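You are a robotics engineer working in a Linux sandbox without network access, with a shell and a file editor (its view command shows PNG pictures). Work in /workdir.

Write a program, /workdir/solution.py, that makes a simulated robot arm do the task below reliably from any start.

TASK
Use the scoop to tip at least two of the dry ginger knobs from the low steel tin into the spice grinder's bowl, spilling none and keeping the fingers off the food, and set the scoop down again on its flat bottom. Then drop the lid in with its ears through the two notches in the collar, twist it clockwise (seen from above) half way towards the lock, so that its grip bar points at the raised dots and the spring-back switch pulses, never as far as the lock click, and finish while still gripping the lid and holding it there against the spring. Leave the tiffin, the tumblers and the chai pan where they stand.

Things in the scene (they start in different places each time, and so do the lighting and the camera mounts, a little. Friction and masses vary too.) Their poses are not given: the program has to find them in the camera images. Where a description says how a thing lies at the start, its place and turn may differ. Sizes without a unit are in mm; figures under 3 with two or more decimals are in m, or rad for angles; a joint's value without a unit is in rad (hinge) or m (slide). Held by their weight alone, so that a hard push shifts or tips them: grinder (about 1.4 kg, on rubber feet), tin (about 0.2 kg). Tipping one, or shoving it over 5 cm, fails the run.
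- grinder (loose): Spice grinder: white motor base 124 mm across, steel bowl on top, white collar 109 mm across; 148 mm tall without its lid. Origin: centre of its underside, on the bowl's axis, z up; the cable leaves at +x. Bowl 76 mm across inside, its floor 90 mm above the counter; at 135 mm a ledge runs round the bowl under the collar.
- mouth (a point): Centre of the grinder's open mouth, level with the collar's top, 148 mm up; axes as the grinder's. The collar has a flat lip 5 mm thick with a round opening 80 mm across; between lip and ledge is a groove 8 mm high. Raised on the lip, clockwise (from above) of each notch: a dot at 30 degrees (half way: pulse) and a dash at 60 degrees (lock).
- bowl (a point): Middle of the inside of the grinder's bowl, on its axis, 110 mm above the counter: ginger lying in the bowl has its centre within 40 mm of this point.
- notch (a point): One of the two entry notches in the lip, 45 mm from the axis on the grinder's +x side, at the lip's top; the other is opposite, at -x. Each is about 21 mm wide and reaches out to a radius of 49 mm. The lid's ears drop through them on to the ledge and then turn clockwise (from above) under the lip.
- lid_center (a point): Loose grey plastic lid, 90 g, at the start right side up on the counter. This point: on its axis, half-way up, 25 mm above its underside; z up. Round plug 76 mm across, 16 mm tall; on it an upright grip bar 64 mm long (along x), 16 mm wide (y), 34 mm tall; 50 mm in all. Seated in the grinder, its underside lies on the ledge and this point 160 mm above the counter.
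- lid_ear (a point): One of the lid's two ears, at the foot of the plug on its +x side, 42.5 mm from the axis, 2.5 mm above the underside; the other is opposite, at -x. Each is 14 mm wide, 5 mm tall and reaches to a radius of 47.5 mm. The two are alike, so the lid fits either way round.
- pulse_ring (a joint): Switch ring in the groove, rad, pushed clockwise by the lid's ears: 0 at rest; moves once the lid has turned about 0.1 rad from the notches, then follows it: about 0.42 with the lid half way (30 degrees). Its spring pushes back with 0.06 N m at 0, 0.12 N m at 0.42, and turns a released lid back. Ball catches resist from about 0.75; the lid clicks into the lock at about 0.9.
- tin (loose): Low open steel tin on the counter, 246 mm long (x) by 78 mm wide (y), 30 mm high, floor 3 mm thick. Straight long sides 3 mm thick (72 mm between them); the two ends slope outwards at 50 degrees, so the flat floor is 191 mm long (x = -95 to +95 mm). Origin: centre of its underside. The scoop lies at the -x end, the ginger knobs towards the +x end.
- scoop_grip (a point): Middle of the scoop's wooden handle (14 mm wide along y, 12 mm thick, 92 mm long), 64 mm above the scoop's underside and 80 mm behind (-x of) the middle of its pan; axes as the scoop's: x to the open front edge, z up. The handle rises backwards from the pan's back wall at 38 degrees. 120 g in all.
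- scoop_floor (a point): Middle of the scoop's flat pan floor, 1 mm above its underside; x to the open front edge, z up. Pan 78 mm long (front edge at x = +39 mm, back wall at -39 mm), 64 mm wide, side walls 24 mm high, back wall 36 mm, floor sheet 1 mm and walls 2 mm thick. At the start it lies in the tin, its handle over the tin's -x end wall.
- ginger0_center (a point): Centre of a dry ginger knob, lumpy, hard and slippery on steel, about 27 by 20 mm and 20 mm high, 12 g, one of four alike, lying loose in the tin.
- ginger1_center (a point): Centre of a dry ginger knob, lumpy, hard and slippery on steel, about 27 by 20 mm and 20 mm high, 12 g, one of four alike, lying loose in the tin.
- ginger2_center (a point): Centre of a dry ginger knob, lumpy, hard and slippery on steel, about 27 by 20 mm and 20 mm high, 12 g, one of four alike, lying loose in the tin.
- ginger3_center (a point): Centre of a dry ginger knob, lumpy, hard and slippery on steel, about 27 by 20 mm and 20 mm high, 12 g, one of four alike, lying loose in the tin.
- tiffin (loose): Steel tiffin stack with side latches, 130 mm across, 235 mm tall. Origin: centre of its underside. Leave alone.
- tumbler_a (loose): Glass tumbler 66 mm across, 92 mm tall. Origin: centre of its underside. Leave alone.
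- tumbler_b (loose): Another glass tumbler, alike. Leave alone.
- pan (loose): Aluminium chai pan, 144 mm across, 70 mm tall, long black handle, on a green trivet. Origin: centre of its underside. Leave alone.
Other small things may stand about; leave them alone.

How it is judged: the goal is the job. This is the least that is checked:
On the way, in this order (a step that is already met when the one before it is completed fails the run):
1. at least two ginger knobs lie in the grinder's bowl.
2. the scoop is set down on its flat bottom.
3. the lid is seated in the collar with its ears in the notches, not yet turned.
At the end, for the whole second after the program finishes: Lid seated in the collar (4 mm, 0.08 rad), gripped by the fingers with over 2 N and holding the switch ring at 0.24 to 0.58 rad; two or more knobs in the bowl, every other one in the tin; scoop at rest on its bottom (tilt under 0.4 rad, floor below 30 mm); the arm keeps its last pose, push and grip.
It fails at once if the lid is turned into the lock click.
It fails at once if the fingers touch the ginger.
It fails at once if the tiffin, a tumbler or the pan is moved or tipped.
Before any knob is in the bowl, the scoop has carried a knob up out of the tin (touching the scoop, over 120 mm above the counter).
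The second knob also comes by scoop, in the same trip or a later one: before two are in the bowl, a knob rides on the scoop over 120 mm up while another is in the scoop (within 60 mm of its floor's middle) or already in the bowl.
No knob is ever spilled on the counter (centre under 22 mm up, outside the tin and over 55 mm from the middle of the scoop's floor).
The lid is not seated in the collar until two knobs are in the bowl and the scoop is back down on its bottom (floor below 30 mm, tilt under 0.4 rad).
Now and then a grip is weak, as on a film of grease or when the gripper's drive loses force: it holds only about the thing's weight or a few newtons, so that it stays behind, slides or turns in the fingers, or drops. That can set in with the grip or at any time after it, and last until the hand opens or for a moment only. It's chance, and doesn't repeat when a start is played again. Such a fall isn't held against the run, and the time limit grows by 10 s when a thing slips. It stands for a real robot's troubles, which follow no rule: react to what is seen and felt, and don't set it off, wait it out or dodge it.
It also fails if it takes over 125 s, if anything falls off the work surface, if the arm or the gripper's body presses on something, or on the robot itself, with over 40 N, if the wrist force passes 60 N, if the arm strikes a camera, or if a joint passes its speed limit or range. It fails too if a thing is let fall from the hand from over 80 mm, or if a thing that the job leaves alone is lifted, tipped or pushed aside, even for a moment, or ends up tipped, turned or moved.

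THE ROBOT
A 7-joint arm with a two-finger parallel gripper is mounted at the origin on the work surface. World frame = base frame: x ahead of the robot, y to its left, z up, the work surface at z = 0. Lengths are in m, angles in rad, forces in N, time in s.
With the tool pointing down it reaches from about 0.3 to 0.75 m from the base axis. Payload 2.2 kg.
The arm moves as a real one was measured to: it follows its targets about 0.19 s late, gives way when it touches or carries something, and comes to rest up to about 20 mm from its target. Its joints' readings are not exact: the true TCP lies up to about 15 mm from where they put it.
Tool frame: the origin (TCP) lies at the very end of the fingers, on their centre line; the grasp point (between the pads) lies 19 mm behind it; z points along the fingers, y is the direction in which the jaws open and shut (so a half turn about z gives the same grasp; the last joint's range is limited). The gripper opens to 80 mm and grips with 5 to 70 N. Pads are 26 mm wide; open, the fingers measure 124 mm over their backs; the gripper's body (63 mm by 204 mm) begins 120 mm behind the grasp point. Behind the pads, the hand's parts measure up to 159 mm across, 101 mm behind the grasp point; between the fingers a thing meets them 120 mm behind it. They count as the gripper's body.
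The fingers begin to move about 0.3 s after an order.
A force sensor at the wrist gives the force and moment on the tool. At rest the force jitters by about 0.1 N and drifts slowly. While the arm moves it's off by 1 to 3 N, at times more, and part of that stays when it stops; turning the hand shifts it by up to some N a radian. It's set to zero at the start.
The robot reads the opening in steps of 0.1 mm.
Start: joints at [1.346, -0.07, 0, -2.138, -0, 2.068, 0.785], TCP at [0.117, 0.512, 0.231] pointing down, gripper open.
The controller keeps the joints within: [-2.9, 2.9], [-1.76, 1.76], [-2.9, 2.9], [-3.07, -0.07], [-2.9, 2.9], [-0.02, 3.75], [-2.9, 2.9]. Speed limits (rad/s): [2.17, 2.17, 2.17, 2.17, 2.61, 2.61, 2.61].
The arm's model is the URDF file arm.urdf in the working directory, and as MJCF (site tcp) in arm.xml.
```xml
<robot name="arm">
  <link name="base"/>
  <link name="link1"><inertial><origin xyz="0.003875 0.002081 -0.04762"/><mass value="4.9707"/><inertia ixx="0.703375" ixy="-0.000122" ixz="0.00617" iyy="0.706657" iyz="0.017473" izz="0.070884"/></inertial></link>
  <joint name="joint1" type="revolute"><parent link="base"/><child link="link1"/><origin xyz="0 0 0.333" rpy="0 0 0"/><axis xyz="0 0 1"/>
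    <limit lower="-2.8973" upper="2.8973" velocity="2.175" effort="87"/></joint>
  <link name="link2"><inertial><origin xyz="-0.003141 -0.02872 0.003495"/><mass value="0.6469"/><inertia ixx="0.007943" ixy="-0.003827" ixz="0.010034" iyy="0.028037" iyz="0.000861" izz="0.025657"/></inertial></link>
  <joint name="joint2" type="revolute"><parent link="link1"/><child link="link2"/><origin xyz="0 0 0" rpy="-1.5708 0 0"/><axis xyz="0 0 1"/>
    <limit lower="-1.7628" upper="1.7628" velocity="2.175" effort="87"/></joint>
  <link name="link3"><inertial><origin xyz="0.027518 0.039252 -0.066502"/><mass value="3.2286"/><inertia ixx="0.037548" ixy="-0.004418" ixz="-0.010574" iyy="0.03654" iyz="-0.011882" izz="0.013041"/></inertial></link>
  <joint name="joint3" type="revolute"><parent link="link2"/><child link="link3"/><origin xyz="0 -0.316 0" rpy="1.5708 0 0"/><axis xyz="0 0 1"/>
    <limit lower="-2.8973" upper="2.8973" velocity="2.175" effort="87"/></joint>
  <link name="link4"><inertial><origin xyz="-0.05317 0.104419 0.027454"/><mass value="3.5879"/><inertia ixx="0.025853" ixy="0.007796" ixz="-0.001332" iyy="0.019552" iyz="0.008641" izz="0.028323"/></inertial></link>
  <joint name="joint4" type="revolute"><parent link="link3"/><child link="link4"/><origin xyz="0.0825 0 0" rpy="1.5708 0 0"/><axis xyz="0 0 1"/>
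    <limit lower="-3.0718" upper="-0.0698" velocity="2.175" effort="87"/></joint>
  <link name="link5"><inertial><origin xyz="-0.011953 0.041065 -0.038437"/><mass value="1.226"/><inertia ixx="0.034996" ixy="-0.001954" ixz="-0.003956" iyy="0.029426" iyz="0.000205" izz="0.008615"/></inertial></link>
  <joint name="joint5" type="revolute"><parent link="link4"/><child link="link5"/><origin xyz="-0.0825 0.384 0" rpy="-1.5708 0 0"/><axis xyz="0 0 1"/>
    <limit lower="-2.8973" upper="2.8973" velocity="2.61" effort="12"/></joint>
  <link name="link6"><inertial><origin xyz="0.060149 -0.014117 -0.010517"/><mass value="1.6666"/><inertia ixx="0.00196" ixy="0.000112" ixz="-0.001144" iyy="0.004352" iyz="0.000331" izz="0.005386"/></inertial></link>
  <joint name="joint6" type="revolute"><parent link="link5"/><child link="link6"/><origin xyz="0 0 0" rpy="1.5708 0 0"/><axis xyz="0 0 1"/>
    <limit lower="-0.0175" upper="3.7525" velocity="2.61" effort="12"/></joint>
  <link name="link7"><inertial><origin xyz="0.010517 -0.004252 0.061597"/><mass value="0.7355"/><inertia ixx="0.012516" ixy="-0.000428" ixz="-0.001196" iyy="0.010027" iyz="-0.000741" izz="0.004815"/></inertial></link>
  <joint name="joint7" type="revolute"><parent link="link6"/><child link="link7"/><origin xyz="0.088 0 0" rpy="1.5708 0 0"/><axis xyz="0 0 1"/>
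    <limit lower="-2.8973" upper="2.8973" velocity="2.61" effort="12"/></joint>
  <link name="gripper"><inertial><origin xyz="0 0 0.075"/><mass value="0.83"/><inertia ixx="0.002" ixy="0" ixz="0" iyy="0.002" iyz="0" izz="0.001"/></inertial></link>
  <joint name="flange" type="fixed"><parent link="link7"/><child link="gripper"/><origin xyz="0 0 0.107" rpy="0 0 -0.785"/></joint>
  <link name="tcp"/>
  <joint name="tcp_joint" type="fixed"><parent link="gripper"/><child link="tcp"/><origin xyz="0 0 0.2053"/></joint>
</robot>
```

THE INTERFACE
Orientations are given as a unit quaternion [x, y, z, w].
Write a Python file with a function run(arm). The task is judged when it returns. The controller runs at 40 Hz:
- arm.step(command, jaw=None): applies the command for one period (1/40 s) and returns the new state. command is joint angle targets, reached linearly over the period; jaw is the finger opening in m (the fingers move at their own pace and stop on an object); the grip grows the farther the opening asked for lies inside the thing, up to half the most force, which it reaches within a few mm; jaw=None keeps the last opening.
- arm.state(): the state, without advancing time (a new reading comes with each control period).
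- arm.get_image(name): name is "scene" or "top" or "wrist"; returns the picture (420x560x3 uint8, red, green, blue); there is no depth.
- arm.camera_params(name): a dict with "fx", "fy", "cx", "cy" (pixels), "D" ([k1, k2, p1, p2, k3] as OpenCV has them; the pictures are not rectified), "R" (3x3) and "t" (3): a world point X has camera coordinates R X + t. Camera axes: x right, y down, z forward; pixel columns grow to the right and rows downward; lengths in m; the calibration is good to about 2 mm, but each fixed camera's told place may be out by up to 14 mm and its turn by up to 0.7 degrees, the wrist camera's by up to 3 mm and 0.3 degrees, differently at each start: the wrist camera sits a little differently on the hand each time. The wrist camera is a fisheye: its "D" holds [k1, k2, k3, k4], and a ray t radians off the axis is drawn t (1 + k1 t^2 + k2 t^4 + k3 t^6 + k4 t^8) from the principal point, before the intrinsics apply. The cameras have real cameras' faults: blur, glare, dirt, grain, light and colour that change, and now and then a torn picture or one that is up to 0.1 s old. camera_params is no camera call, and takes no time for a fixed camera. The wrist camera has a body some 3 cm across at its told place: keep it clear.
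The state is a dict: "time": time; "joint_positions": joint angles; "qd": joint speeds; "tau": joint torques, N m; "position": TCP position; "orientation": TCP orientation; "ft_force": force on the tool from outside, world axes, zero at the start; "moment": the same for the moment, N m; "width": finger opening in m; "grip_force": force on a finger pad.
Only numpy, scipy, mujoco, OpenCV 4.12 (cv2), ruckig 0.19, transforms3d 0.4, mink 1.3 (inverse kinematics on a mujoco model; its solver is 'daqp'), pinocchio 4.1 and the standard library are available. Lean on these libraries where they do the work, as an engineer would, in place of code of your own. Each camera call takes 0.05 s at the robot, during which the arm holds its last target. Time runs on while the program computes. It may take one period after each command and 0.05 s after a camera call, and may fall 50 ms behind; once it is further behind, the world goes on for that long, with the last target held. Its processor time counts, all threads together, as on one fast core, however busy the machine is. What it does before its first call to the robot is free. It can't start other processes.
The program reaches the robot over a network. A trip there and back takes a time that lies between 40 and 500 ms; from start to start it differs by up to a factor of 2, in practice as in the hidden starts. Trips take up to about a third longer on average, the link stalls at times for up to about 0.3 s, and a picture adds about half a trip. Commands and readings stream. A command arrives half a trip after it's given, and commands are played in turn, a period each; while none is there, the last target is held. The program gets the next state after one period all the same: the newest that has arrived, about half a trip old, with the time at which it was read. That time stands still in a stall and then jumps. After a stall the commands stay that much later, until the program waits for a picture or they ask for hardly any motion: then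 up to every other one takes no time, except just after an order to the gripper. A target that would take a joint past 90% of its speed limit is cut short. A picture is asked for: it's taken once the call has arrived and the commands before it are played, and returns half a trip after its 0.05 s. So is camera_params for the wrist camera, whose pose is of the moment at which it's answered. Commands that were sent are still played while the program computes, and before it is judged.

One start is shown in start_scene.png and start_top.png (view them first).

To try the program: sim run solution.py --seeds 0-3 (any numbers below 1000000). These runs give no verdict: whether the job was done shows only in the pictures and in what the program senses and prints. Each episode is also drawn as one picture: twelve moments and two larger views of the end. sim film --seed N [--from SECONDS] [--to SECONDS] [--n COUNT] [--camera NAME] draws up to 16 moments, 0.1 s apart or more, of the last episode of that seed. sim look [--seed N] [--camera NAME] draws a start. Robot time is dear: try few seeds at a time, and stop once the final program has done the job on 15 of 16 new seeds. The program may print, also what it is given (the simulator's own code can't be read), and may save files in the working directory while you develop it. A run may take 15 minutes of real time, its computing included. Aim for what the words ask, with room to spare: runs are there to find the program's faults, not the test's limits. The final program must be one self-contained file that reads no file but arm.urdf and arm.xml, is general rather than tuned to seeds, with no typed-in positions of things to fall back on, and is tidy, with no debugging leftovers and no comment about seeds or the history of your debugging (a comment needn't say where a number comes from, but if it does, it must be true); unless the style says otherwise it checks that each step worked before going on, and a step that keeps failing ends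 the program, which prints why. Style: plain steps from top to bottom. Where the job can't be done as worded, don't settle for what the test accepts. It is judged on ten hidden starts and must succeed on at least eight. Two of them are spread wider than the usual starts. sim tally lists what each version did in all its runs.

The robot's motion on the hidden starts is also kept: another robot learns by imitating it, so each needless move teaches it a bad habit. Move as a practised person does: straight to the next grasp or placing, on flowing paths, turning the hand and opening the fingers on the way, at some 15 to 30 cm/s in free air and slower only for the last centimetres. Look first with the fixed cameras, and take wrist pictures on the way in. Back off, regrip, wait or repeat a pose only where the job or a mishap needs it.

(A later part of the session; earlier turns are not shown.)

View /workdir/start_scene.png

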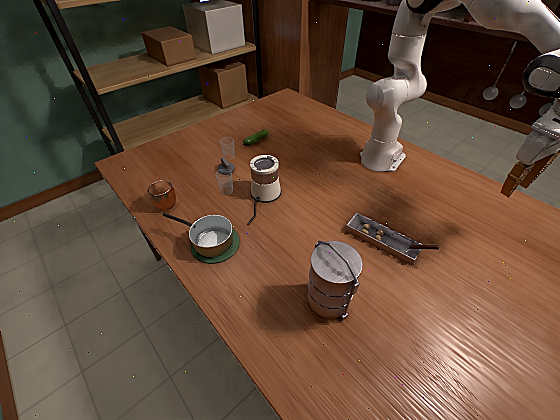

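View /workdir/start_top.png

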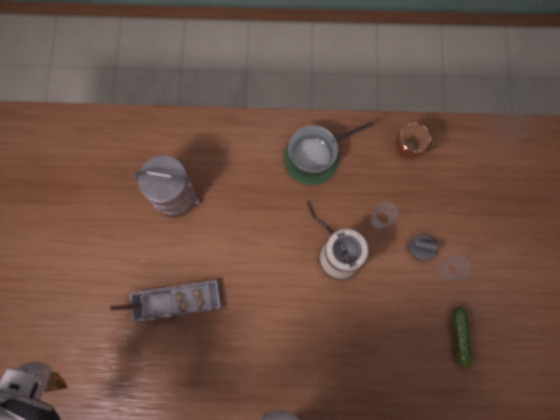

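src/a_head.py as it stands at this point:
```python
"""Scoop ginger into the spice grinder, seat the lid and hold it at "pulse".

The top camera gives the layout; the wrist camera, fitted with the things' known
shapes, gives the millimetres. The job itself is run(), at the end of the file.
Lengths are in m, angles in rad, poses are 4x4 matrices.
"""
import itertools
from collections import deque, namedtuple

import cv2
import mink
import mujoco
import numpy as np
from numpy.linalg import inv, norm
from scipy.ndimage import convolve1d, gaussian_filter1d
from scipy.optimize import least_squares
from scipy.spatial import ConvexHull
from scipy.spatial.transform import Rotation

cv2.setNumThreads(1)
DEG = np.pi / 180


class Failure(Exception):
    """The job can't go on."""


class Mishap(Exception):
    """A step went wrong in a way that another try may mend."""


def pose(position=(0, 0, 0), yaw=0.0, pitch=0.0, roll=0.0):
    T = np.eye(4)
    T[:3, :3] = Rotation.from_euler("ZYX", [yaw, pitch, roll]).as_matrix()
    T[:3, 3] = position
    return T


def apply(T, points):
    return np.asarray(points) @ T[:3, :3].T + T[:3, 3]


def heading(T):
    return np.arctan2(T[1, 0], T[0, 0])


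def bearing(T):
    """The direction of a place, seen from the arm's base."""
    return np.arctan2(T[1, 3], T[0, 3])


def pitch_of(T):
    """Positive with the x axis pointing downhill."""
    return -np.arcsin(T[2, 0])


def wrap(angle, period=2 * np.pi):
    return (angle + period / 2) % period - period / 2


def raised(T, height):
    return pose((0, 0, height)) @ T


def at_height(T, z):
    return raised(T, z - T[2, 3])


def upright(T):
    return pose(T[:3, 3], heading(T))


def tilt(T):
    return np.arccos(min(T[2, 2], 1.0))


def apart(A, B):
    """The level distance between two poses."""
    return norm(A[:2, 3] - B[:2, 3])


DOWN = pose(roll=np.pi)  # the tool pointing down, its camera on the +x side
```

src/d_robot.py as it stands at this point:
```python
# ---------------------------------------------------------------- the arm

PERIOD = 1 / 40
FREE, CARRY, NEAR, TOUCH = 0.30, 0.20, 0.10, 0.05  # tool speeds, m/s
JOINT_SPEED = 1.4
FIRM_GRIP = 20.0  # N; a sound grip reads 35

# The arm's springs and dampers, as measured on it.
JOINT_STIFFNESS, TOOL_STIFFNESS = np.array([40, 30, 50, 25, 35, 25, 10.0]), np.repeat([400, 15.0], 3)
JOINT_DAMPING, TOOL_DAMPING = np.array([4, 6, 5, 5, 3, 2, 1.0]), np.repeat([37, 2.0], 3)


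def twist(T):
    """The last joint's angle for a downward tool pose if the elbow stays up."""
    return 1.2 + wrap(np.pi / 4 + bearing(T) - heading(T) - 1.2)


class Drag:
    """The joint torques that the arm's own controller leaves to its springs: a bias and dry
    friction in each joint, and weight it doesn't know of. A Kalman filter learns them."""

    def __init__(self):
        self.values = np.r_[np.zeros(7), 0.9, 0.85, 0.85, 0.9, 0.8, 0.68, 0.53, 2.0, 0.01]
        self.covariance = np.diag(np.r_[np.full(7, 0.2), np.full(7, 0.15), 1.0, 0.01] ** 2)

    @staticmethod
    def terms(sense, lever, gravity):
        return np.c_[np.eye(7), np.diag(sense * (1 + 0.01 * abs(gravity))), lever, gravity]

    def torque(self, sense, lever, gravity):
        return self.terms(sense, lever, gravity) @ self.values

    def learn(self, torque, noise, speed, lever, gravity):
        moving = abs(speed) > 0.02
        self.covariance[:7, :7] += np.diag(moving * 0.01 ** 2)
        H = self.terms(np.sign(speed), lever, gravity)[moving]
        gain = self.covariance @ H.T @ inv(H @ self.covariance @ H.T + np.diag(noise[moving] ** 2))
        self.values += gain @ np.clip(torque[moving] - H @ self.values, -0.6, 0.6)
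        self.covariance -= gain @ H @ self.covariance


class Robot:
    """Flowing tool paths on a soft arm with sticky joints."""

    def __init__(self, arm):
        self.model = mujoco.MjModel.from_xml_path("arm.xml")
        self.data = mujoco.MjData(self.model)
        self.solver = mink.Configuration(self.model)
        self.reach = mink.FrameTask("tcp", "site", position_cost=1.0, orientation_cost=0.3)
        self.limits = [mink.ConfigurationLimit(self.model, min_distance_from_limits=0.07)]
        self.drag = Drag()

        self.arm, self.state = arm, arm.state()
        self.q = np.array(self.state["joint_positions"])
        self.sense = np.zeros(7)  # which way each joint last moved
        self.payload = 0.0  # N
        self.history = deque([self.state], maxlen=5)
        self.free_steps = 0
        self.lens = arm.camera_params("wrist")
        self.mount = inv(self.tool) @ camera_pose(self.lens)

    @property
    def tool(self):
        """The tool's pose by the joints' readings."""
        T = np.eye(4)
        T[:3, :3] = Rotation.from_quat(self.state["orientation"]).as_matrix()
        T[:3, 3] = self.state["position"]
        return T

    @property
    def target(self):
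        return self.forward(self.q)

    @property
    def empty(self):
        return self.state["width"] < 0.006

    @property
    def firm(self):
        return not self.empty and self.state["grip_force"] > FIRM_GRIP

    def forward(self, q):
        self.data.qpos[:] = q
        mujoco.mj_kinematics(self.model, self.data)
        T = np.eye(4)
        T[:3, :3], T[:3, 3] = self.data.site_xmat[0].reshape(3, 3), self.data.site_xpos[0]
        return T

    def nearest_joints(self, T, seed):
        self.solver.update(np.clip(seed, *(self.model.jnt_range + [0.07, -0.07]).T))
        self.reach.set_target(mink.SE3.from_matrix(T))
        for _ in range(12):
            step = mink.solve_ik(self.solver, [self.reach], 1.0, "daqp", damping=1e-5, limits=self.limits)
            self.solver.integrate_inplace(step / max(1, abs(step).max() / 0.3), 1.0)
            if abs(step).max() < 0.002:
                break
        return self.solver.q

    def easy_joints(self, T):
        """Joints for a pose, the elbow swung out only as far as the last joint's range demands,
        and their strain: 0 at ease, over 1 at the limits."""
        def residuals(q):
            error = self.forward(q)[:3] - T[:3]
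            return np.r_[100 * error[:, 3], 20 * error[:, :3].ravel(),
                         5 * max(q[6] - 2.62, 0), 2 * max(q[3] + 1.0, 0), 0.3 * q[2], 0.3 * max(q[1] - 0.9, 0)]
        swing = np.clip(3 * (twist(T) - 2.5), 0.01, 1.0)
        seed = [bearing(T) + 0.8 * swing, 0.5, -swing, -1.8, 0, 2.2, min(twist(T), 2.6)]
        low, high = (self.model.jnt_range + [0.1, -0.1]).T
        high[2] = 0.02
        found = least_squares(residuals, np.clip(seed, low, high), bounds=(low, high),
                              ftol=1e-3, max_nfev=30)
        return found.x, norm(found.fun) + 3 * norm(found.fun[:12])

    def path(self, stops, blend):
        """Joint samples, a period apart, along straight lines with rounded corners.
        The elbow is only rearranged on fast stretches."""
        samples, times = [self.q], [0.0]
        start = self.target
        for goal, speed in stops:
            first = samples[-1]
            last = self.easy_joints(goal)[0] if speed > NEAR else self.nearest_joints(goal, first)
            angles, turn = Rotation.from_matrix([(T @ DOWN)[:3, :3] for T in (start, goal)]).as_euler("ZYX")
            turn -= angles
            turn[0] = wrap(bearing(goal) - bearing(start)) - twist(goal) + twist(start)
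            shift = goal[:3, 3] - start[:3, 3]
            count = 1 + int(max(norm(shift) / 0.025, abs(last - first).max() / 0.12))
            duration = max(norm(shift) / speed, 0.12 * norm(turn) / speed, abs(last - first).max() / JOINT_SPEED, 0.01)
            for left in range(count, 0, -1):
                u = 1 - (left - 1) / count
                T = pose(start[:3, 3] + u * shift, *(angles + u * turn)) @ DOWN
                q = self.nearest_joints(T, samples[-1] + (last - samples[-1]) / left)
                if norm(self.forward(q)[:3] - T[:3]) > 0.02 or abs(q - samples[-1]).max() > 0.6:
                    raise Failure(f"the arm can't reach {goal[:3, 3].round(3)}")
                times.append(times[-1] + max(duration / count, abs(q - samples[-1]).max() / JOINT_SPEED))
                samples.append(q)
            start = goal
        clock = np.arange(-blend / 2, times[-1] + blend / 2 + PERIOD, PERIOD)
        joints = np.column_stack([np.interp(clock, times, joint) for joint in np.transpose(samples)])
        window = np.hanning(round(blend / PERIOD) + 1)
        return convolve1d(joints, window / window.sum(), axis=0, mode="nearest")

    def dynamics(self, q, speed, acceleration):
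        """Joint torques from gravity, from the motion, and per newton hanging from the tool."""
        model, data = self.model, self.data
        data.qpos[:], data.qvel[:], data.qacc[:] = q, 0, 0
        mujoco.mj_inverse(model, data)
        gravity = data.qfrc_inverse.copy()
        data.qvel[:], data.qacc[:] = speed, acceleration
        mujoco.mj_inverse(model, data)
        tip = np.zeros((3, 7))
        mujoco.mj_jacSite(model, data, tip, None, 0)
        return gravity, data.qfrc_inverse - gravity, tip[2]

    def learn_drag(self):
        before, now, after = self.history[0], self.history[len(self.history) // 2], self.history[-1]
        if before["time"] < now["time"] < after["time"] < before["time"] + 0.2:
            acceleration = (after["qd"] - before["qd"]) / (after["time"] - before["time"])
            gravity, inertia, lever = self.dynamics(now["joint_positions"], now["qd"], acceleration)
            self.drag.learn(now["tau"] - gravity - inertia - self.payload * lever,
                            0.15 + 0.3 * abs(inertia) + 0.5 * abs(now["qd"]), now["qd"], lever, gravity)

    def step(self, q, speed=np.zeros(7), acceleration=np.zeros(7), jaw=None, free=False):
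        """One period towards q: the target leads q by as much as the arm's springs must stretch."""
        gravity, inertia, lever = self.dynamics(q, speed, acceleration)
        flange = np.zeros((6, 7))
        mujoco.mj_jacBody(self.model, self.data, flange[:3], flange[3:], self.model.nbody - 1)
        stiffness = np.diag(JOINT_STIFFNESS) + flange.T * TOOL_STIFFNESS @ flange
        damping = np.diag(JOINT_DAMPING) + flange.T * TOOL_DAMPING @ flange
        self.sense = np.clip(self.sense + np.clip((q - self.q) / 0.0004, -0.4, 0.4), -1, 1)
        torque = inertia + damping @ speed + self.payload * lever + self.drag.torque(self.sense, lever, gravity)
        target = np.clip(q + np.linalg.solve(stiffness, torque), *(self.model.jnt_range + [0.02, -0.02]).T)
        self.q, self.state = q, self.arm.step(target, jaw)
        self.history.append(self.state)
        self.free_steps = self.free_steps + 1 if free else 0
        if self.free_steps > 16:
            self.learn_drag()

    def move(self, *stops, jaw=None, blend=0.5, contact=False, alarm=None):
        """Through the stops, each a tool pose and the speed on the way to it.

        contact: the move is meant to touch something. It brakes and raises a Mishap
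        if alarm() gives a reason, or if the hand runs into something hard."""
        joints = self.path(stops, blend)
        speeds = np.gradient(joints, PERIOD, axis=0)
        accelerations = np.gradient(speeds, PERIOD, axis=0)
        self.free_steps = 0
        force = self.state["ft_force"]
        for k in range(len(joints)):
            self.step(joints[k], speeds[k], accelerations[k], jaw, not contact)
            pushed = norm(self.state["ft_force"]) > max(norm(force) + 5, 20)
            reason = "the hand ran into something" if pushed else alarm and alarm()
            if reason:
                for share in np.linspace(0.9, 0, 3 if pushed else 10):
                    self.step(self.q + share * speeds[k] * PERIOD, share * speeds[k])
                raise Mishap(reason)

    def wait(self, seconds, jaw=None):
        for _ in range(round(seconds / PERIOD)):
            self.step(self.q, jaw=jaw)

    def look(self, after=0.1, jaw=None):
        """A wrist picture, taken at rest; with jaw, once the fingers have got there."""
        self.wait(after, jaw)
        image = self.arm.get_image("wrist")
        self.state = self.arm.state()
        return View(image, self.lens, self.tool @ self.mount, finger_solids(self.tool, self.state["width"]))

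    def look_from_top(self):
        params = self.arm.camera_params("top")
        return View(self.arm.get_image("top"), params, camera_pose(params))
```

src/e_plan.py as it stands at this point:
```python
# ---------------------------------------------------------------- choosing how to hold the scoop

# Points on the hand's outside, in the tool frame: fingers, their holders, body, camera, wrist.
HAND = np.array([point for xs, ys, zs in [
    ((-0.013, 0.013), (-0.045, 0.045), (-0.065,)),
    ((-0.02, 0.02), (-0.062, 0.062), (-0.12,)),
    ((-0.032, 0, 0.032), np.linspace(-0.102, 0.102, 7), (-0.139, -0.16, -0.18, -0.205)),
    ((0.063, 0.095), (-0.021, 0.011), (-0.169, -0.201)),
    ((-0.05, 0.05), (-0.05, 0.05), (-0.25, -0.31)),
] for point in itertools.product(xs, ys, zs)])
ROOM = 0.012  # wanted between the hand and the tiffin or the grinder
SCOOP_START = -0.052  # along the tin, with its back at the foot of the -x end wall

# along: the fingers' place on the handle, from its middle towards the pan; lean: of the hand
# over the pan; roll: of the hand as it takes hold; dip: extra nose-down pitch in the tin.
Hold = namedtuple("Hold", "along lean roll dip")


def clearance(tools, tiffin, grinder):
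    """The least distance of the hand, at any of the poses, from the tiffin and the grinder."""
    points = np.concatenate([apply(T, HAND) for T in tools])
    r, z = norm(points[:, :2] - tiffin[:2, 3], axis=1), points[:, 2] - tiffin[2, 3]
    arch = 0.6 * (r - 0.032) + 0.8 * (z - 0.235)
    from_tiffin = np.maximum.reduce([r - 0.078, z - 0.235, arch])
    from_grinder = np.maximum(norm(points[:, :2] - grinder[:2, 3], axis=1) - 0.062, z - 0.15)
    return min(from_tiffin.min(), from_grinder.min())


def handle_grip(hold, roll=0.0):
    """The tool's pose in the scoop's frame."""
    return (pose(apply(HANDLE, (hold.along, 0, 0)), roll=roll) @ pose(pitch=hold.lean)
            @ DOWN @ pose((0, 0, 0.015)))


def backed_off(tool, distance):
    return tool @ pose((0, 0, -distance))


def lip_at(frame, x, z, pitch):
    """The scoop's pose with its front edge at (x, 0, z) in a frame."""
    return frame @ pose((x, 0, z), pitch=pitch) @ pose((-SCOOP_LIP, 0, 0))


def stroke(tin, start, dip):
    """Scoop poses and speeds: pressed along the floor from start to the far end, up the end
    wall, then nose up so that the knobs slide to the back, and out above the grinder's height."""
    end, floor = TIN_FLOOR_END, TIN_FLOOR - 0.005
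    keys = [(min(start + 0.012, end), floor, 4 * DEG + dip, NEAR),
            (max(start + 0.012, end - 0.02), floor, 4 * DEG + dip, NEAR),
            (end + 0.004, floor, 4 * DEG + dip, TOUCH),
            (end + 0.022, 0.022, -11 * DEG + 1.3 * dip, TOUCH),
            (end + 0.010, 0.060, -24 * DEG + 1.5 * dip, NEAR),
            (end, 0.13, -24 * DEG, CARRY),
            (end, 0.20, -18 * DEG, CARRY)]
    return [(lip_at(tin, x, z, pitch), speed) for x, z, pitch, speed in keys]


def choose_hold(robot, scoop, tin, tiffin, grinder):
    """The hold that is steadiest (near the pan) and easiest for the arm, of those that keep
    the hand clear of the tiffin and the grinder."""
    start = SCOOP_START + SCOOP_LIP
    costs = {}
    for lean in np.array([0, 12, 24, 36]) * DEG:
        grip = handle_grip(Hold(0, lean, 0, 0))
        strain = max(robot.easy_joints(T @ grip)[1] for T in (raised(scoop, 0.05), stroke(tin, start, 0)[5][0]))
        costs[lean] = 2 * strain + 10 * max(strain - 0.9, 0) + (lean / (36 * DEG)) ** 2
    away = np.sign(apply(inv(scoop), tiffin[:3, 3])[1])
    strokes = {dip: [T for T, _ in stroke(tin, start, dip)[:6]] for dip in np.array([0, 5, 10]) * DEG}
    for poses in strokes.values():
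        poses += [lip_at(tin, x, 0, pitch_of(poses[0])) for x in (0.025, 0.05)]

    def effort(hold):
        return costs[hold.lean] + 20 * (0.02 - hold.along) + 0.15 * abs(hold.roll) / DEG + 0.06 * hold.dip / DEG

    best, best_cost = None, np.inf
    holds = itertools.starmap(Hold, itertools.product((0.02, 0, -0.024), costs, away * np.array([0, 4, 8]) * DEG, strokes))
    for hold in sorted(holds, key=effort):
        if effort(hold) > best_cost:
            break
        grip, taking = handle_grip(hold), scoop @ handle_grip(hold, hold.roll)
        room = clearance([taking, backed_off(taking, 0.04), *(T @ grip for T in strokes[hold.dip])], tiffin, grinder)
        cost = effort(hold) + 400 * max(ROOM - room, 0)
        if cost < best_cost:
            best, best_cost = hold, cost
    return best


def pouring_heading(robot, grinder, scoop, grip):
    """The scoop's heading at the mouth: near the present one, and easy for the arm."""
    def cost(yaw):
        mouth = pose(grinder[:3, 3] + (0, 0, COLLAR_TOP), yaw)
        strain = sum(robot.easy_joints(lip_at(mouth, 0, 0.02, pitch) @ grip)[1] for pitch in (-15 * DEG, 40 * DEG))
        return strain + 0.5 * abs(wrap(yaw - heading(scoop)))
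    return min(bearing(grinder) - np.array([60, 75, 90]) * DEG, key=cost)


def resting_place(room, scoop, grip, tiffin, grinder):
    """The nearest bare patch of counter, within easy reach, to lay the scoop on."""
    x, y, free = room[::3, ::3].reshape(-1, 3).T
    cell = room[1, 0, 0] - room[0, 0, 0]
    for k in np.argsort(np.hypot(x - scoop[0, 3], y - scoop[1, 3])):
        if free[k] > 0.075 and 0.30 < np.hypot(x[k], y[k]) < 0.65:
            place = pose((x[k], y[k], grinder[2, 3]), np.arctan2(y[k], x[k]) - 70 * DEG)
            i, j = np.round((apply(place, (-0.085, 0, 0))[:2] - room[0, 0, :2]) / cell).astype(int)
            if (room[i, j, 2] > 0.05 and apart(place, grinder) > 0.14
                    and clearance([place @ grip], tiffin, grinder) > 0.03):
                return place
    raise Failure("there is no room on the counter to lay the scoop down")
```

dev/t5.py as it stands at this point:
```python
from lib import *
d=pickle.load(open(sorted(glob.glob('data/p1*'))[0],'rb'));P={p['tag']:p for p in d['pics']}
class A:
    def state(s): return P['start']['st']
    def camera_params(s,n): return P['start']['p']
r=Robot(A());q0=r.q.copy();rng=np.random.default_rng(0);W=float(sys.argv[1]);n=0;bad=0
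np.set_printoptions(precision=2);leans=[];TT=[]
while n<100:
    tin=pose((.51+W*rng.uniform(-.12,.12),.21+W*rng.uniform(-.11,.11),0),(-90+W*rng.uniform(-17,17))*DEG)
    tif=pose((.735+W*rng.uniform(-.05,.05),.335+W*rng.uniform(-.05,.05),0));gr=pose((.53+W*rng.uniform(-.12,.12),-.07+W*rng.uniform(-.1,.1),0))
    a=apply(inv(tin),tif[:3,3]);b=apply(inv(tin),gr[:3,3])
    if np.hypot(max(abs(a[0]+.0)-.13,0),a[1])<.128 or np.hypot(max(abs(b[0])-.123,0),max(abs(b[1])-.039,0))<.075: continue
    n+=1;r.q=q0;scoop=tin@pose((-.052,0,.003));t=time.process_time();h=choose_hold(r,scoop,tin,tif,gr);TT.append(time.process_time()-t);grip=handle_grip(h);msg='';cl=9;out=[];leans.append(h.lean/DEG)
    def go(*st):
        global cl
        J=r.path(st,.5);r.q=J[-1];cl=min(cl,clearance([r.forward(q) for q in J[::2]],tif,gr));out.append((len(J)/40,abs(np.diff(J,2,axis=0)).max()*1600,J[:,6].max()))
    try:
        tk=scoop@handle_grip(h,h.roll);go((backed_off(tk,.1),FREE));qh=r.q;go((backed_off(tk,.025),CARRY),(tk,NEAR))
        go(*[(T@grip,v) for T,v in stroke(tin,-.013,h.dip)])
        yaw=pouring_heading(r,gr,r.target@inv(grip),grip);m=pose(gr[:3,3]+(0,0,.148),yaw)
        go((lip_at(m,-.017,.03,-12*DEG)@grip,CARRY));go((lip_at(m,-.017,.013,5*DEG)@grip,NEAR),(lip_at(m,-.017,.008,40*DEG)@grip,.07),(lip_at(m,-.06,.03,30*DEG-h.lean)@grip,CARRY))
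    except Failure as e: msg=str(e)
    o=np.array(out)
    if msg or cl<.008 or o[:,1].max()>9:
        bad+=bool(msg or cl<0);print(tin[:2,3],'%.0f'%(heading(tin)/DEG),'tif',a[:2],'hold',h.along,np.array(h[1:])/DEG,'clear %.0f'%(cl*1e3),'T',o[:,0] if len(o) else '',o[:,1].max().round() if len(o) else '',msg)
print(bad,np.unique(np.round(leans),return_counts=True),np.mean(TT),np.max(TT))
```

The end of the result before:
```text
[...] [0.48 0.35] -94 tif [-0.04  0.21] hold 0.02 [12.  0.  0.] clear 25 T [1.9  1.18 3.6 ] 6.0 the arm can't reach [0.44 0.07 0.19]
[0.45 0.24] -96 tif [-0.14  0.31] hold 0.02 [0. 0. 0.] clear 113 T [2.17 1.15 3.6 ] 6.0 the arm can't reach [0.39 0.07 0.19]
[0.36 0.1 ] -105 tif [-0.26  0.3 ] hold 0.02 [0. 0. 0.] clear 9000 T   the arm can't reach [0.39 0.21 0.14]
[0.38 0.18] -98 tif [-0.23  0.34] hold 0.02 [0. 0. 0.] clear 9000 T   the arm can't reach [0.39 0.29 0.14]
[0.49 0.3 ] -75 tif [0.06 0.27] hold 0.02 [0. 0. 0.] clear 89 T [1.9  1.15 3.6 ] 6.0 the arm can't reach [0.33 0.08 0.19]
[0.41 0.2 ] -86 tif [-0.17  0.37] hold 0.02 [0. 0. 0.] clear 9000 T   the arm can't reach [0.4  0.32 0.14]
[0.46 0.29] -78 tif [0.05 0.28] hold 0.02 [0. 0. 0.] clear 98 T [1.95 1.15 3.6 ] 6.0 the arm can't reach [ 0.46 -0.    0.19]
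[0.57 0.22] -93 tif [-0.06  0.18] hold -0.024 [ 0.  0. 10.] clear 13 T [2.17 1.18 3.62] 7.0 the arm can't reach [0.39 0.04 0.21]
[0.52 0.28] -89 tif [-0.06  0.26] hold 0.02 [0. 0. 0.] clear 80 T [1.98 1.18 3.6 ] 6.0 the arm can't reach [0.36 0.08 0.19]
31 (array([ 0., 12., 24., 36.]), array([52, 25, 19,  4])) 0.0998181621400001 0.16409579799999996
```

```bash
cd /workdir; python - <<'E'
s=open('src/a_head.py').read()
s=s.replace('import mink\n','').replace('from scipy.optimize import least_squares\n','').replace('from scipy.ndimage','from scipy.linalg import solveh_banded\nfrom scipy.ndimage')
open('src/a_head.py','w').write(s)
s=open('src/d_robot.py').read()
a=s.index("        self.solver = mink");b=s.index("        self.drag = Drag()")
s=s[:a]+s[b:]
a=s.index("    def nearest_joints");b=s.index("        clock = np.arange(-blend")
s=s[:a]+'''    def pose_errors(self, joints, poses):
        """How far the tool is from each pose, and the Jacobians; a radian counts as 0.2 m."""
        reached, jacobians = np.empty_like(poses), np.zeros((len(poses), 6, 7))
        for q, T, jacobian in zip(joints, reached, jacobians):
            T[:] = self.forward(q)
            mujoco.mj_comPos(self.model, self.data)
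            mujoco.mj_jacSite(self.model, self.data, jacobian[:3], jacobian[3:], 0)
        turn = Rotation.from_matrix(poses[:, :3, :3] @ reached[:, :3, :3].transpose(0, 2, 1)).as_rotvec()
        jacobians[:, 3:] *= 0.2
        return np.c_[poses[:, :3, 3] - reached[:, :3, 3], 0.2 * turn], jacobians

    def joints_along(self, poses, gaps):
        """Joints for a row of tool poses that lie the gaps apart, and the worst miss.

        Solved all together, so that the elbow swings out early and smoothly where the last
        joint would run out of range, and comes back up when it can."""
        start, count = self.target, len(poses)
        low, high = (self.model.jnt_range + [0.15, -0.15]).T
        joints = np.tile(self.q, (count, 1))
        joints[:, 0] += [wrap(bearing(T) - bearing(start)) for T in poses]
        joints[:, 6] += [twist(T) - twist(start) for T in poses]
        joints = np.clip(joints, low, high)
        smooth = np.r_[1 / gaps, 0][:, None]
        elbow_up = gaps[:, None] * np.array([0, 0, 60, 0, 0, 0, 0])
        for exact in np.r_[np.geomspace(1e3, 1e7, 6), np.full(8, 1e7)]:
            errors, jacobians = self.pose_errors(joints, poses)
            beyond = joints - np.clip(joints, low, high)
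            fence = (beyond != 0) * 1e4
            change = np.diff(np.vstack([self.q, joints, joints[-1]]), axis=0) * smooth
            pull = (exact * np.einsum("nij,ni->nj", jacobians, errors) + np.diff(change, axis=0)
                    - elbow_up * joints - fence * beyond)
            blocks = exact * jacobians.transpose(0, 2, 1) @ jacobians
            bands = np.zeros((8, count, 7))
            for k in range(7):
                bands[k, :, :7 - k] = np.diagonal(blocks, -k, 1, 2)
            bands[0] += smooth[:-1] + smooth[1:] + elbow_up + fence + 1
            bands[7] = -smooth[1:]
            step = solveh_banded(bands.reshape(8, -1), pull.ravel(), lower=True).reshape(count, 7)
            joints += step / max(1, abs(step).max() / 0.4)
            if exact == 1e7 and abs(step).max() < 0.002:
                break
        beyond = abs(joints - np.clip(joints, low, high)).max()
        return joints, norm(self.pose_errors(joints, poses)[0], axis=1).max() + max(beyond - 0.08, 0)

    def strain(self, poses):
        """How hard the arm finds a row of poses: 0 at ease, over 1 near its limits."""
        joints, miss = self.joints_along(np.array(poses), np.full(len(poses), 0.3))
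        return abs(joints[:, 2]).max() * 0.6 + 2 * max(joints[:, 3].max() + 1.1, 0) + 300 * miss

    def path(self, stops, blend):
        """Joint samples, a period apart, along straight lines with rounded corners."""
        poses, gaps, speeds = [], [], []
        start = self.target
        for goal, speed in stops:
            angles, turn = Rotation.from_matrix([(T @ DOWN)[:3, :3] for T in (start, goal)]).as_euler("ZYX")
            turn -= angles
            turn[0] = wrap(bearing(goal) - bearing(start)) - twist(goal) + twist(start)
            shift = goal[:3, 3] - start[:3, 3]
            length = max(norm(shift), 0.12 * norm(turn), 0.001)
            count = 1 + int(length / 0.02)
            poses += [pose(start[:3, 3] + u * shift, *(angles + u * turn)) @ DOWN
                      for u in np.arange(1, count + 1) / count]
            gaps += [length / count] * count
            speeds += [speed] * count
            start = goal
        samples, miss = self.joints_along(np.array(poses), np.array(gaps))
        if miss > 0.004:
            raise Failure(f"the arm can't make its way to {start[:3, 3].round(3)}")
        samples = np.vstack([self.q, samples])
        turning = abs(np.diff(samples, axis=0)).max(1) / JOINT_SPEED
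        times = np.r_[0, np.cumsum(np.maximum(np.divide(gaps, speeds), turning))]
'''+s[b:].replace("np.transpose(samples)","samples.T")
open('src/d_robot.py','w').write(s)

s=open('src/e_plan.py').read()
a=s.index("def lip_at");b=s.index("def resting_place")
s=s[:a]+'''def lip_at(frame, x, z, pitch, roll=0.0):
    """The scoop's pose with its front edge at (x, 0, z) in a frame; if rolled, with its lower corner at z."""
    return frame @ pose((x, 0, z + 0.032 * abs(roll)), pitch=pitch, roll=roll) @ pose((-SCOOP_LIP, 0, 0))


def stroke(tin, start, hold):
    """Scoop poses and speeds: pressed along the floor from start to the far end, up the end
    wall, then nose up so that the knobs slide to the back, and out above the grinder's height."""
    end, floor, dip, roll = TIN_FLOOR_END, TIN_FLOOR - 0.005, hold.dip, hold.sway
    first = min(start + 0.012, end - 0.022)
    keys = [(x, floor, 4 * DEG + dip, roll / 2, NEAR) for x in np.linspace(first, end - 0.02, 3)]
    keys += [(end + 0.004, floor, 4 * DEG + dip, roll / 2, TOUCH),
             (end + 0.022, 0.022, -11 * DEG + 1.3 * dip, roll, TOUCH),
             (end + 0.010, 0.060, -24 * DEG + 1.5 * dip, roll, NEAR),
             (end, 0.13, -24 * DEG, roll, CARRY),
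             (end, 0.20, -18 * DEG, 0, CARRY)]
    return [(lip_at(tin, *key[:4]), key[4]) for key in keys]


def choose_hold(robot, scoop, tin, tiffin, grinder):
    """The hold that is steadiest (near the pan) and easiest for the arm, of those that keep
    the hand clear of the tiffin and the grinder."""
    away = np.sign(apply(inv(tin), tiffin[:3, 3])[1]) * DEG
    strokes = {(dip, sway): [T for T, _ in stroke(tin, SCOOP_START + SCOOP_LIP, Hold(0, 0, 0, dip, sway))]
               for dip, sway in itertools.product(np.array([0, 5, 10]) * DEG, np.array([0, 5, 10]) * away)}

    def crowding(tools):
        return 400 * max(ROOM - clearance(tools, tiffin, grinder), 0)

    options = []
    for lean in np.array([0, 12, 24, 36]) * DEG:
        grip = handle_grip(Hold(0, lean, 0, 0, 0))
        strain = robot.strain([raised(scoop, 0.05) @ grip, strokes[0, 0][5] @ grip])
        for along in (0.02, 0, -0.024):
            hold = Hold(along, lean, 0, 0, 0)
            grip = handle_grip(hold)
            taking = {roll: scoop @ handle_grip(hold, roll) for roll in np.array([0, 4, 8, 12]) * away}
            roll_cost, roll = min((0.15 * abs(roll) / DEG + crowding([T, backed_off(T, 0.04)]), roll)
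                                  for roll, T in taking.items())
            stroke_cost, (dip, sway) = min((0.06 * (key[0] + 2 * abs(key[1])) / DEG + crowding(poses @ grip), key)
                                           for key, poses in strokes.items())
            cost = (2 * strain + 5 * max(strain - 1, 0) + (lean / (36 * DEG)) ** 2
                    + 20 * (0.02 - along) + roll_cost + stroke_cost)
            options.append((cost, Hold(along, lean, roll, dip, sway)))
            if roll_cost + stroke_cost == 0:
                break
    return min(options)[1]


def pouring_heading(robot, grinder, scoop, grip):
    """The scoop's heading at the mouth: near the present one, and easy for the arm."""
    def cost(yaw):
        mouth = pose(grinder[:3, 3] + (0, 0, COLLAR_TOP), yaw)
        strain = robot.strain([lip_at(mouth, 0, 0.02, pitch) @ grip for pitch in (-15 * DEG, 40 * DEG)])
        return strain + 0.5 * abs(wrap(yaw - heading(scoop)))
    return min(bearing(grinder) - np.array([55, 70, 85]) * DEG, key=cost)


'''+s[b:]
s=s.replace('''# over the pan; roll: of the hand as it takes hold; dip: extra nose-down pitch in the tin.
Hold = namedtuple("Hold", "along lean roll dip")''','''# over the pan. The rest keep the hand off a tiffin that crowds the tin. roll: of the hand as it
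# takes hold; dip and sway: the scoop's extra pitch and its roll while it is in the tin.
Hold = namedtuple("Hold", "along lean roll dip sway")''')
open('src/e_plan.py','w').write(s)
E
sed -i 's/stroke(tin,-.013,h.dip)/stroke(tin,-.013,h)/; s/J=r.path(st,.5);r.q=J\[-1\];/t0=time.process_time();J=r.path(st,.5);PT.append(time.process_time()-t0);r.q=J[-1];Q3.append(abs(J[:,2]).max());/; s/TT=\[\]/TT=[];PT=[];Q3=[]/; s/np.max(TT))/np.max(TT),np.mean(PT),np.max(PT),np.percentile(Q3,[50,90,100]))/' dev/t5.py;  python dev/t5.py 1; python dev/t5.py 1.3
```

```text
[0.63 0.31] -91 tif [-0.03  0.13] hold -0.024 [ 0.  0. 10. 10.] clear 16 T [2.4  1.15] 6.0 the arm can't make its way to [0.63 0.36 0.22]
[0.57 0.23] -104 tif [-0.1   0.13] hold -0.024 [ 0. 12. 10. 10.] clear 6 T [2.3  1.15 3.65 1.65 2.48] 6.0 
[0.58 0.22] -99 tif [-0.09  0.15] hold -0.024 [ 0.  8. 10.  5.] clear 7 T [2.23 1.15 3.62 1.25 2.48] 5.0 
[0.55 0.23] -104 tif [-0.15  0.13] hold -0.024 [24. 12. 10.  0.] clear 7 T [2.17 1.15 3.62 1.18 2.8 ] 7.0 
[0.56 0.3 ] -79 tif [-0.03  0.16] hold -0.024 [ 0.  0. 10.  5.] clear 11 T [1.95 1.15 3.58] 6.0 the arm can't make its way to [0.41 0.08 0.21]
[0.45 0.28] -101 tif [-0.15  0.27] hold 0.02 [36.  0.  0.  0.] clear 106 T [1.98 1.18] 6.0 the arm can't make its way to [0.46 0.31 0.2 ]
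[0.59 0.24] -98 tif [-0.11  0.15] hold 0.02 [36. 12.  5.  0.] clear 7 T [2.3  1.18 3.7  1.65 2.5 ] 6.0 
3 (array([ 0., 12., 24., 36.]), array([15, 16, 46, 23])) 0.02934847084999997 0.0754086260000002 0.005445319459349621 0.018498759999999947 [0.22 1.08 2.19]
[0.41 0.18] -109 tif [-0.22  0.3 ] hold 0.02 [0. 0. 0. 0.] clear 9000 T   the arm can't make its way to [0.45 0.29 0.14]
[0.6  0.23] -102 tif [-0.07  0.13] hold -0.024 [ 0. 12. 10. 10.] clear 5 T [2.35 1.15 3.65 1.2  2.48] 6.0 
[0.57 0.33] -76 tif [-0.01  0.13] hold -0.024 [ 0.  0. 10. 10.] clear 5 T [1.95 1.15 3.6  2.62 2.48] 6.0 
[0.6  0.32] -98 tif [-0.05  0.13] hold -0.024 [ 0.  8. 10. 10.] clear 18 T [2.3  1.15] 6.0 the arm can't make its way to [0.6  0.37 0.22]
[0.55 0.32] -105 tif [0.   0.14] hold -0.024 [ 0.  0. 10. 10.] clear 9000 T   the arm can't make its way to [0.59 0.47 0.17]
[0.5  0.24] -111 tif [-0.11  0.19] hold 0.02 [36.  0.  0.  0.] clear 20 T [2.15 1.18] 6.0 the arm can't make its way to [0.51 0.26 0.2 ]
[0.57 0.22] -93 tif [-0.06  0.18] hold -0.024 [0. 0. 0. 5.] clear 14 T [2.17 1.15 3.62] 5.0 the arm can't make its way to [0.41 0.04 0.21]
5 (array([ 0., 12., 24., 36.]), array([18, 21, 37, 24])) 0.026901321320000008 0.05160345199999927 0.005201287645228222 0.010752308999999904 [0.22 1.17 2.14]
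```

```bash
cd /workdir; python - <<'E'
s=open('src/e_plan.py').read()
a=s.index("    keys += [(end + 0.004");b=s.index("def choose_hold")
s=s[:a]+'''    keys += [(end + 0.004, floor, 4 * DEG + dip, roll / 2, TOUCH),
             (end + 0.022, 0.022, -11 * DEG + 1.3 * dip, roll, TOUCH),
             (end + 0.010, 0.060, -22 * DEG + 1.5 * dip, roll, NEAR)]
    above = tin @ pose((end, 0, 0))
    unwind = np.clip(twist(tin) - 2.5, 0, 30 * DEG)
    return [*((lip_at(tin, *key[:4]), key[4]) for key in keys),
            (lip_at(above @ pose(yaw=unwind / 2), 0, 0.13, -24 * DEG, roll), CARRY),
            (lip_at(above @ pose(yaw=unwind), 0, 0.20, -18 * DEG), CARRY)]


'''+s[b:]
s=s.replace("2 * strain + 5 * max(strain - 1, 0) + (lean / (36 * DEG)) ** 2","strain + 5 * max(strain - 0.9, 0) + (lean / (36 * DEG)) ** 3")
s=s.replace("robot.strain([raised(scoop, 0.05) @ grip, strokes[0, 0][5] @ grip])","robot.strain([backed_off(scoop @ grip, 0.1), strokes[0, 0][5] @ grip])")
open('src/e_plan.py','w').write(s)
s=open('src/d_robot.py').read()
s=s.replace("np.geomspace(1e3, 1e7, 6), np.full(8, 1e7)","np.geomspace(3e2, 1e7, 14), np.full(16, 1e7)")
open('src/d_robot.py','w').write(s)
E
python dev/t5.py 1; python dev/t5.py 1.3
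```

```text
[0.5  0.28] -99 tif [-0.08  0.18] hold 0.02 [24.  4. 10.  0.] clear 7 T [1.98 1.18 3.73 2.12 2.4 ] 8.0 
[0.63 0.31] -91 tif [-0.03  0.13] hold -0.024 [ 0.  0. 10. 10.] clear 6 T [2.4  1.15 3.67 1.7  2.48] 6.0 
[0.57 0.23] -104 tif [-0.1   0.13] hold -0.024 [ 0. 12. 10. 10.] clear 6 T [2.3  1.15 3.67 1.55 2.48] 6.0 
[0.42 0.26] -97 tif [-0.15  0.27] hold 0.02 [0. 0. 0. 0.] clear 86 T [2.23 1.15 3.58 1.82 2.27] 9.0 
[0.58 0.22] -99 tif [-0.09  0.15] hold -0.024 [ 0.  8. 10.  5.] clear 7 T [2.23 1.15 3.62 1.27 2.48] 5.0 
[0.55 0.23] -104 tif [-0.15  0.13] hold -0.024 [24. 12. 10.  0.] clear 7 T [2.17 1.15 3.75 1.12 2.8 ] 6.0 
[0.45 0.28] -101 tif [-0.15  0.27] hold 0.02 [12.  0.  0.  0.] clear 89 T [1.98 1.15] 6.0 the arm can't make its way to [0.4 0.3 0.2]
[0.47 0.17] -88 tif [-0.17  0.28] hold 0.02 [12.  0.  0.  0.] clear 32 T [2.   1.18 3.83 1.12 2.33] 10.0 
[0.39 0.21] -101 tif [-0.24  0.35] hold 0.02 [12.  0.  0.  0.] clear 206 T [2.08] 6.0 the arm can't make its way to [0.41 0.32 0.04]
[0.45 0.24] -98 tif [-0.11  0.31] hold 0.02 [12.  0.  0.  0.] clear 133 T [1.98 1.15] 6.0 the arm can't make its way to [0.39 0.26 0.2 ]
[0.41 0.18] -96 tif [-0.2   0.32] hold 0.02 [12.  0.  0.  0.] clear 149 T [1.95 1.18] 6.0 the arm can't make its way to [0.37 0.2  0.2 ]
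4 (array([ 0., 12., 24., 36.]), array([18, 44, 35,  3])) 0.04033086821 0.0849683059999986 0.008869716960985633 0.02379678699999843 [0.27 1.09 2.11]
[0.49 0.29] -102 tif [-0.06  0.17] hold -0.024 [ 0.  0. 10.  0.] clear 9 T [2.2  1.15 3.67] 6.0 the arm can't make its way to [ 0.4  -0.01  0.21]
[0.41 0.18] -109 tif [-0.22  0.3 ] hold 0.02 [12.  0.  0.  0.] clear 117 T [2.25] 6.0 the arm can't make its way to [0.45 0.29 0.04]
[0.49 0.23] -107 tif [-0.21  0.26] hold 0.02 [12.  0.  0.  0.] clear 98 T [2.05 1.15] 6.0 the arm can't make its way to [0.43 0.25 0.2 ]
[0.39 0.27] -100 tif [-0.16  0.28] hold 0.02 [0. 0. 0. 0.] clear 98 T [2.35 1.15 3.58 1.98 2.27] 9.0 
[0.46 0.34] -103 tif [-0.    0.29] hold 0.02 [12.  0.  0.  0.] clear 106 T [2.   1.15 3.58] 6.0 the arm can't make its way to [0.37 0.15 0.19]
[0.6  0.23] -102 tif [-0.07  0.13] hold -0.024 [ 0. 12. 10. 10.] clear 5 T [2.35 1.15 3.65 1.23 2.48] 6.0 
[0.57 0.33] -76 tif [-0.01  0.13] hold -0.024 [ 0.  0. 10. 10.] clear 5 T [1.95 1.15 3.6  2.4  2.48] 6.0 
[0.46 0.15] -88 tif [-0.19  0.3 ] hold 0.02 [12.  0.  0.  0.] clear 120 T [2.   1.18] 6.0 the arm can't make its way to [0.44 0.17 0.2 ]
[0.6  0.32] -98 tif [-0.05  0.13] hold -0.024 [ 0.  8. 10. 10.] clear 6 T [2.3  1.15 3.67 2.4  2.48] 7.0 
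[0.55 0.32] -105 tif [0.   0.14] hold -0.024 [12.  0. 10. 10.] clear 1 T [2.15 1.15 3.7  2.05 2.62] 6.0 
[0.41 0.19] -95 tif [-0.16  0.26] hold 0.02 [12.  0.  0.  0.] clear 86 T [1.95 1.18 5.6  1.77 2.33] 10.0 
[0.44 0.34] -111 tif [-0.06  0.25] hold 0.02 [24.  0.  0.  0.] clear 70 T [1.95 1.15 3.6 ] 6.0 the arm can't make its way to [0.57 0.07 0.19]
[0.47 0.18] -101 tif [-0.19  0.21] hold 0.02 [12.  0.  0.  0.] clear 48 T [2.05 1.15] 6.0 the arm can't make its way to [0.42 0.19 0.2 ]
[0.62 0.25] -100 tif [-0.1   0.13] hold -0.024 [ 0. 12. 10. 10.] clear 8 T [2.35 1.15 3.65 1.82 2.48] 6.0 
[0.45 0.24] -96 tif [-0.14  0.31] hold 0.02 [12.  0.  0.  0.] clear 127 T [1.95 1.15] 6.0 the arm can't make its way to [0.4  0.25 0.2 ]
8 (array([ 0., 12., 24., 36.]), array([20, 49, 27,  4])) 0.03742558713999991 0.06178645299999985 0.008393381912133879 0.022189645999999286 [0.26 1.2  1.99]
```

```bash
cd /workdir; python - <<'E'
s=open('src/d_robot.py').read()
a=s.index("    def joints_along");b=s.index("    def path(")
s=s[:a]+'''    def joints_along(self, poses, gaps, swing=0.0, last_joint_range=2.75):
        """Joints for a row of tool poses that lie the gaps apart, and the worst miss.

        Solved all together, so that the elbow swings out early and smoothly where the last
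        joint would run out of range, and comes back up when it can. swing: a first guess at that."""
        start, count = self.target, len(poses)
        low, high = (self.model.jnt_range + [0.15, -0.15]).T
        high[6] = last_joint_range
        joints = self.q + np.outer(np.cumsum(gaps) / gaps.sum(), [swing, 0, -swing, 0, 0, 0, 0])
        joints[:, 0] += [wrap(bearing(T) - bearing(start)) for T in poses]
        joints[:, 6] += [twist(T) - twist(start) for T in poses]
        joints = np.clip(joints, low, high + 0.001)
        smooth = np.r_[1 / gaps, 0][:, None]
        elbow_up = gaps[:, None] * np.array([0, 0, 60, 0, 0, 0, 0])
        rounds = np.r_[np.geomspace(3e2, 1e7, 14), np.full(8, 1e7)]
        for exact, damping in zip(rounds, np.geomspace(1, 1000, len(rounds))):
            errors, jacobians = self.pose_errors(joints, poses)
            beyond = joints - np.clip(joints, low, high)
            fence = (beyond != 0) * 5e3
            change = np.diff(np.vstack([self.q, joints, joints[-1]]), axis=0) * smooth
            pull = (exact * np.einsum("nij,ni->nj", jacobians, errors) + np.diff(change, axis=0)
                    - elbow_up * joints - fence * beyond)
            blocks = exact * jacobians.transpose(0, 2, 1) @ jacobians
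            bands = np.zeros((8, count, 7))
            for k in range(7):
                bands[k, :, :7 - k] = np.diagonal(blocks, -k, 1, 2)
            bands[0] += smooth[:-1] + smooth[1:] + elbow_up + fence + damping
            bands[7] = -smooth[1:]
            step = solveh_banded(bands.reshape(8, -1), pull.ravel(), lower=True).reshape(count, 7)
            joints += step / max(1, abs(step).max() / 0.4)
            if exact == 1e7 and abs(step).max() < 0.002:
                break
        beyond = abs(joints - np.clip(joints, low, high)).max()
        return joints, norm(self.pose_errors(joints, poses)[0], axis=1).max() + max(beyond - 0.08, 0)

    def strain(self, poses):
        """How far a row of poses asks the last joint and the elbow beyond their comfort."""
        joints, miss = self.joints_along(np.array(poses), np.full(len(poses), 5.0), last_joint_range=np.inf)
        return max(joints[:, 6].max() - 2.6, 0) + 0.7 * max(joints[:, 3].max() + 1.1, 0) + 100 * miss

'''+s[b:]
s=s.replace('''        samples, miss = self.joints_along(np.array(poses), np.array(gaps))
        if miss > 0.004:
''','''        for swing in (0, 1, -1):
            samples, miss = self.joints_along(np.array(poses), np.array(gaps), swing)
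            if miss < 0.003:
                break
        else:
''')
open('src/d_robot.py','w').write(s)
s=open('src/e_plan.py').read()
s=s.replace("strain + 5 * max(strain - 0.9, 0) + (lean / (36 * DEG)) ** 3","4 * strain + 20 * max(strain - 0.45, 0) + (lean / (36 * DEG)) ** 3")
s=s.replace("return strain + 0.5 * abs","return 3 * strain + 0.5 * abs")
open('src/e_plan.py','w').write(s)
E
python dev/t5.py 1; python dev/t5.py 1.3
```

```text
[0.63 0.31] -91 tif [-0.03  0.13] hold -0.024 [ 0.  0. 10. 10.] clear 6 T [2.4  1.15 3.67 1.7  2.48] 6.0 
[0.57 0.23] -104 tif [-0.1   0.13] hold -0.024 [ 0. 12. 10. 10.] clear 6 T [2.38 1.15 3.67 1.55 2.48] 6.0 
[0.58 0.22] -99 tif [-0.09  0.15] hold -0.024 [12. 12. 10. 10.] clear 8 T [2.2  1.15 3.67 1.27 2.62] 6.0 
[0.55 0.23] -104 tif [-0.15  0.13] hold -0.024 [24. 12. 10.  0.] clear 7 T [2.17 1.15 3.73 1.02 2.8 ] 7.0 
[0.58 0.29] -96 tif [-0.07  0.15] hold -0.024 [12. 12. 10. 10.] clear 8 T [2.1  1.15 3.67 2.17 2.65] 8.0 
[0.59 0.24] -98 tif [-0.11  0.15] hold 0.02 [36. 12.  5.  0.] clear 7 T [2.3  1.18 3.7  1.73 2.5 ] 6.0 
0 (array([ 0., 12., 24., 36.]), array([ 7,  7, 50, 36])) 0.04714598326999998 0.10340022199999943 0.010501866066000013 0.02693668800000104 [0.18 0.39 1.33]
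[0.54 0.25] -72 tif [-0.08  0.17] hold 0.02 [36. 12. 10.  0.] clear 7 T [2.05 1.18 3.73 1.95 2.52] 8.0 
[0.6  0.23] -102 tif [-0.07  0.13] hold -0.024 [ 0. 12. 10. 10.] clear 5 T [2.38 1.15 3.65 1.23 2.48] 6.0 
[0.57 0.33] -76 tif [-0.01  0.13] hold -0.024 [ 0.  0. 10. 10.] clear 5 T [1.95 1.15 3.6  2.4  2.48] 7.0 
[0.6  0.32] -98 tif [-0.05  0.13] hold -0.024 [ 0.  8. 10. 10.] clear 6 T [2.38 1.15 3.67 2.4  2.48] 7.0 
[0.55 0.32] -105 tif [0.   0.14] hold -0.024 [ 0.  0. 10. 10.] clear 9000 T   the arm can't make its way to [0.59 0.47 0.17]
[0.41 0.3 ] -111 tif [-0.14  0.28] hold 0.02 [36.  0.  0.  0.] clear 115 T [2.1  1.18] 6.0 the arm can't make its way to [0.35 0.33 0.2 ]
[0.62 0.25] -100 tif [-0.1   0.13] hold -0.024 [ 0. 12. 10. 10.] clear 8 T [2.38 1.15 3.65 1.82 2.48] 6.0 
2 (array([ 0., 12., 24., 36.]), array([ 8, 13, 40, 39])) 0.05373402683000004 0.1148109530000001 0.012580777290650397 0.029126107999999817 [0.18 0.37 1.32]
```

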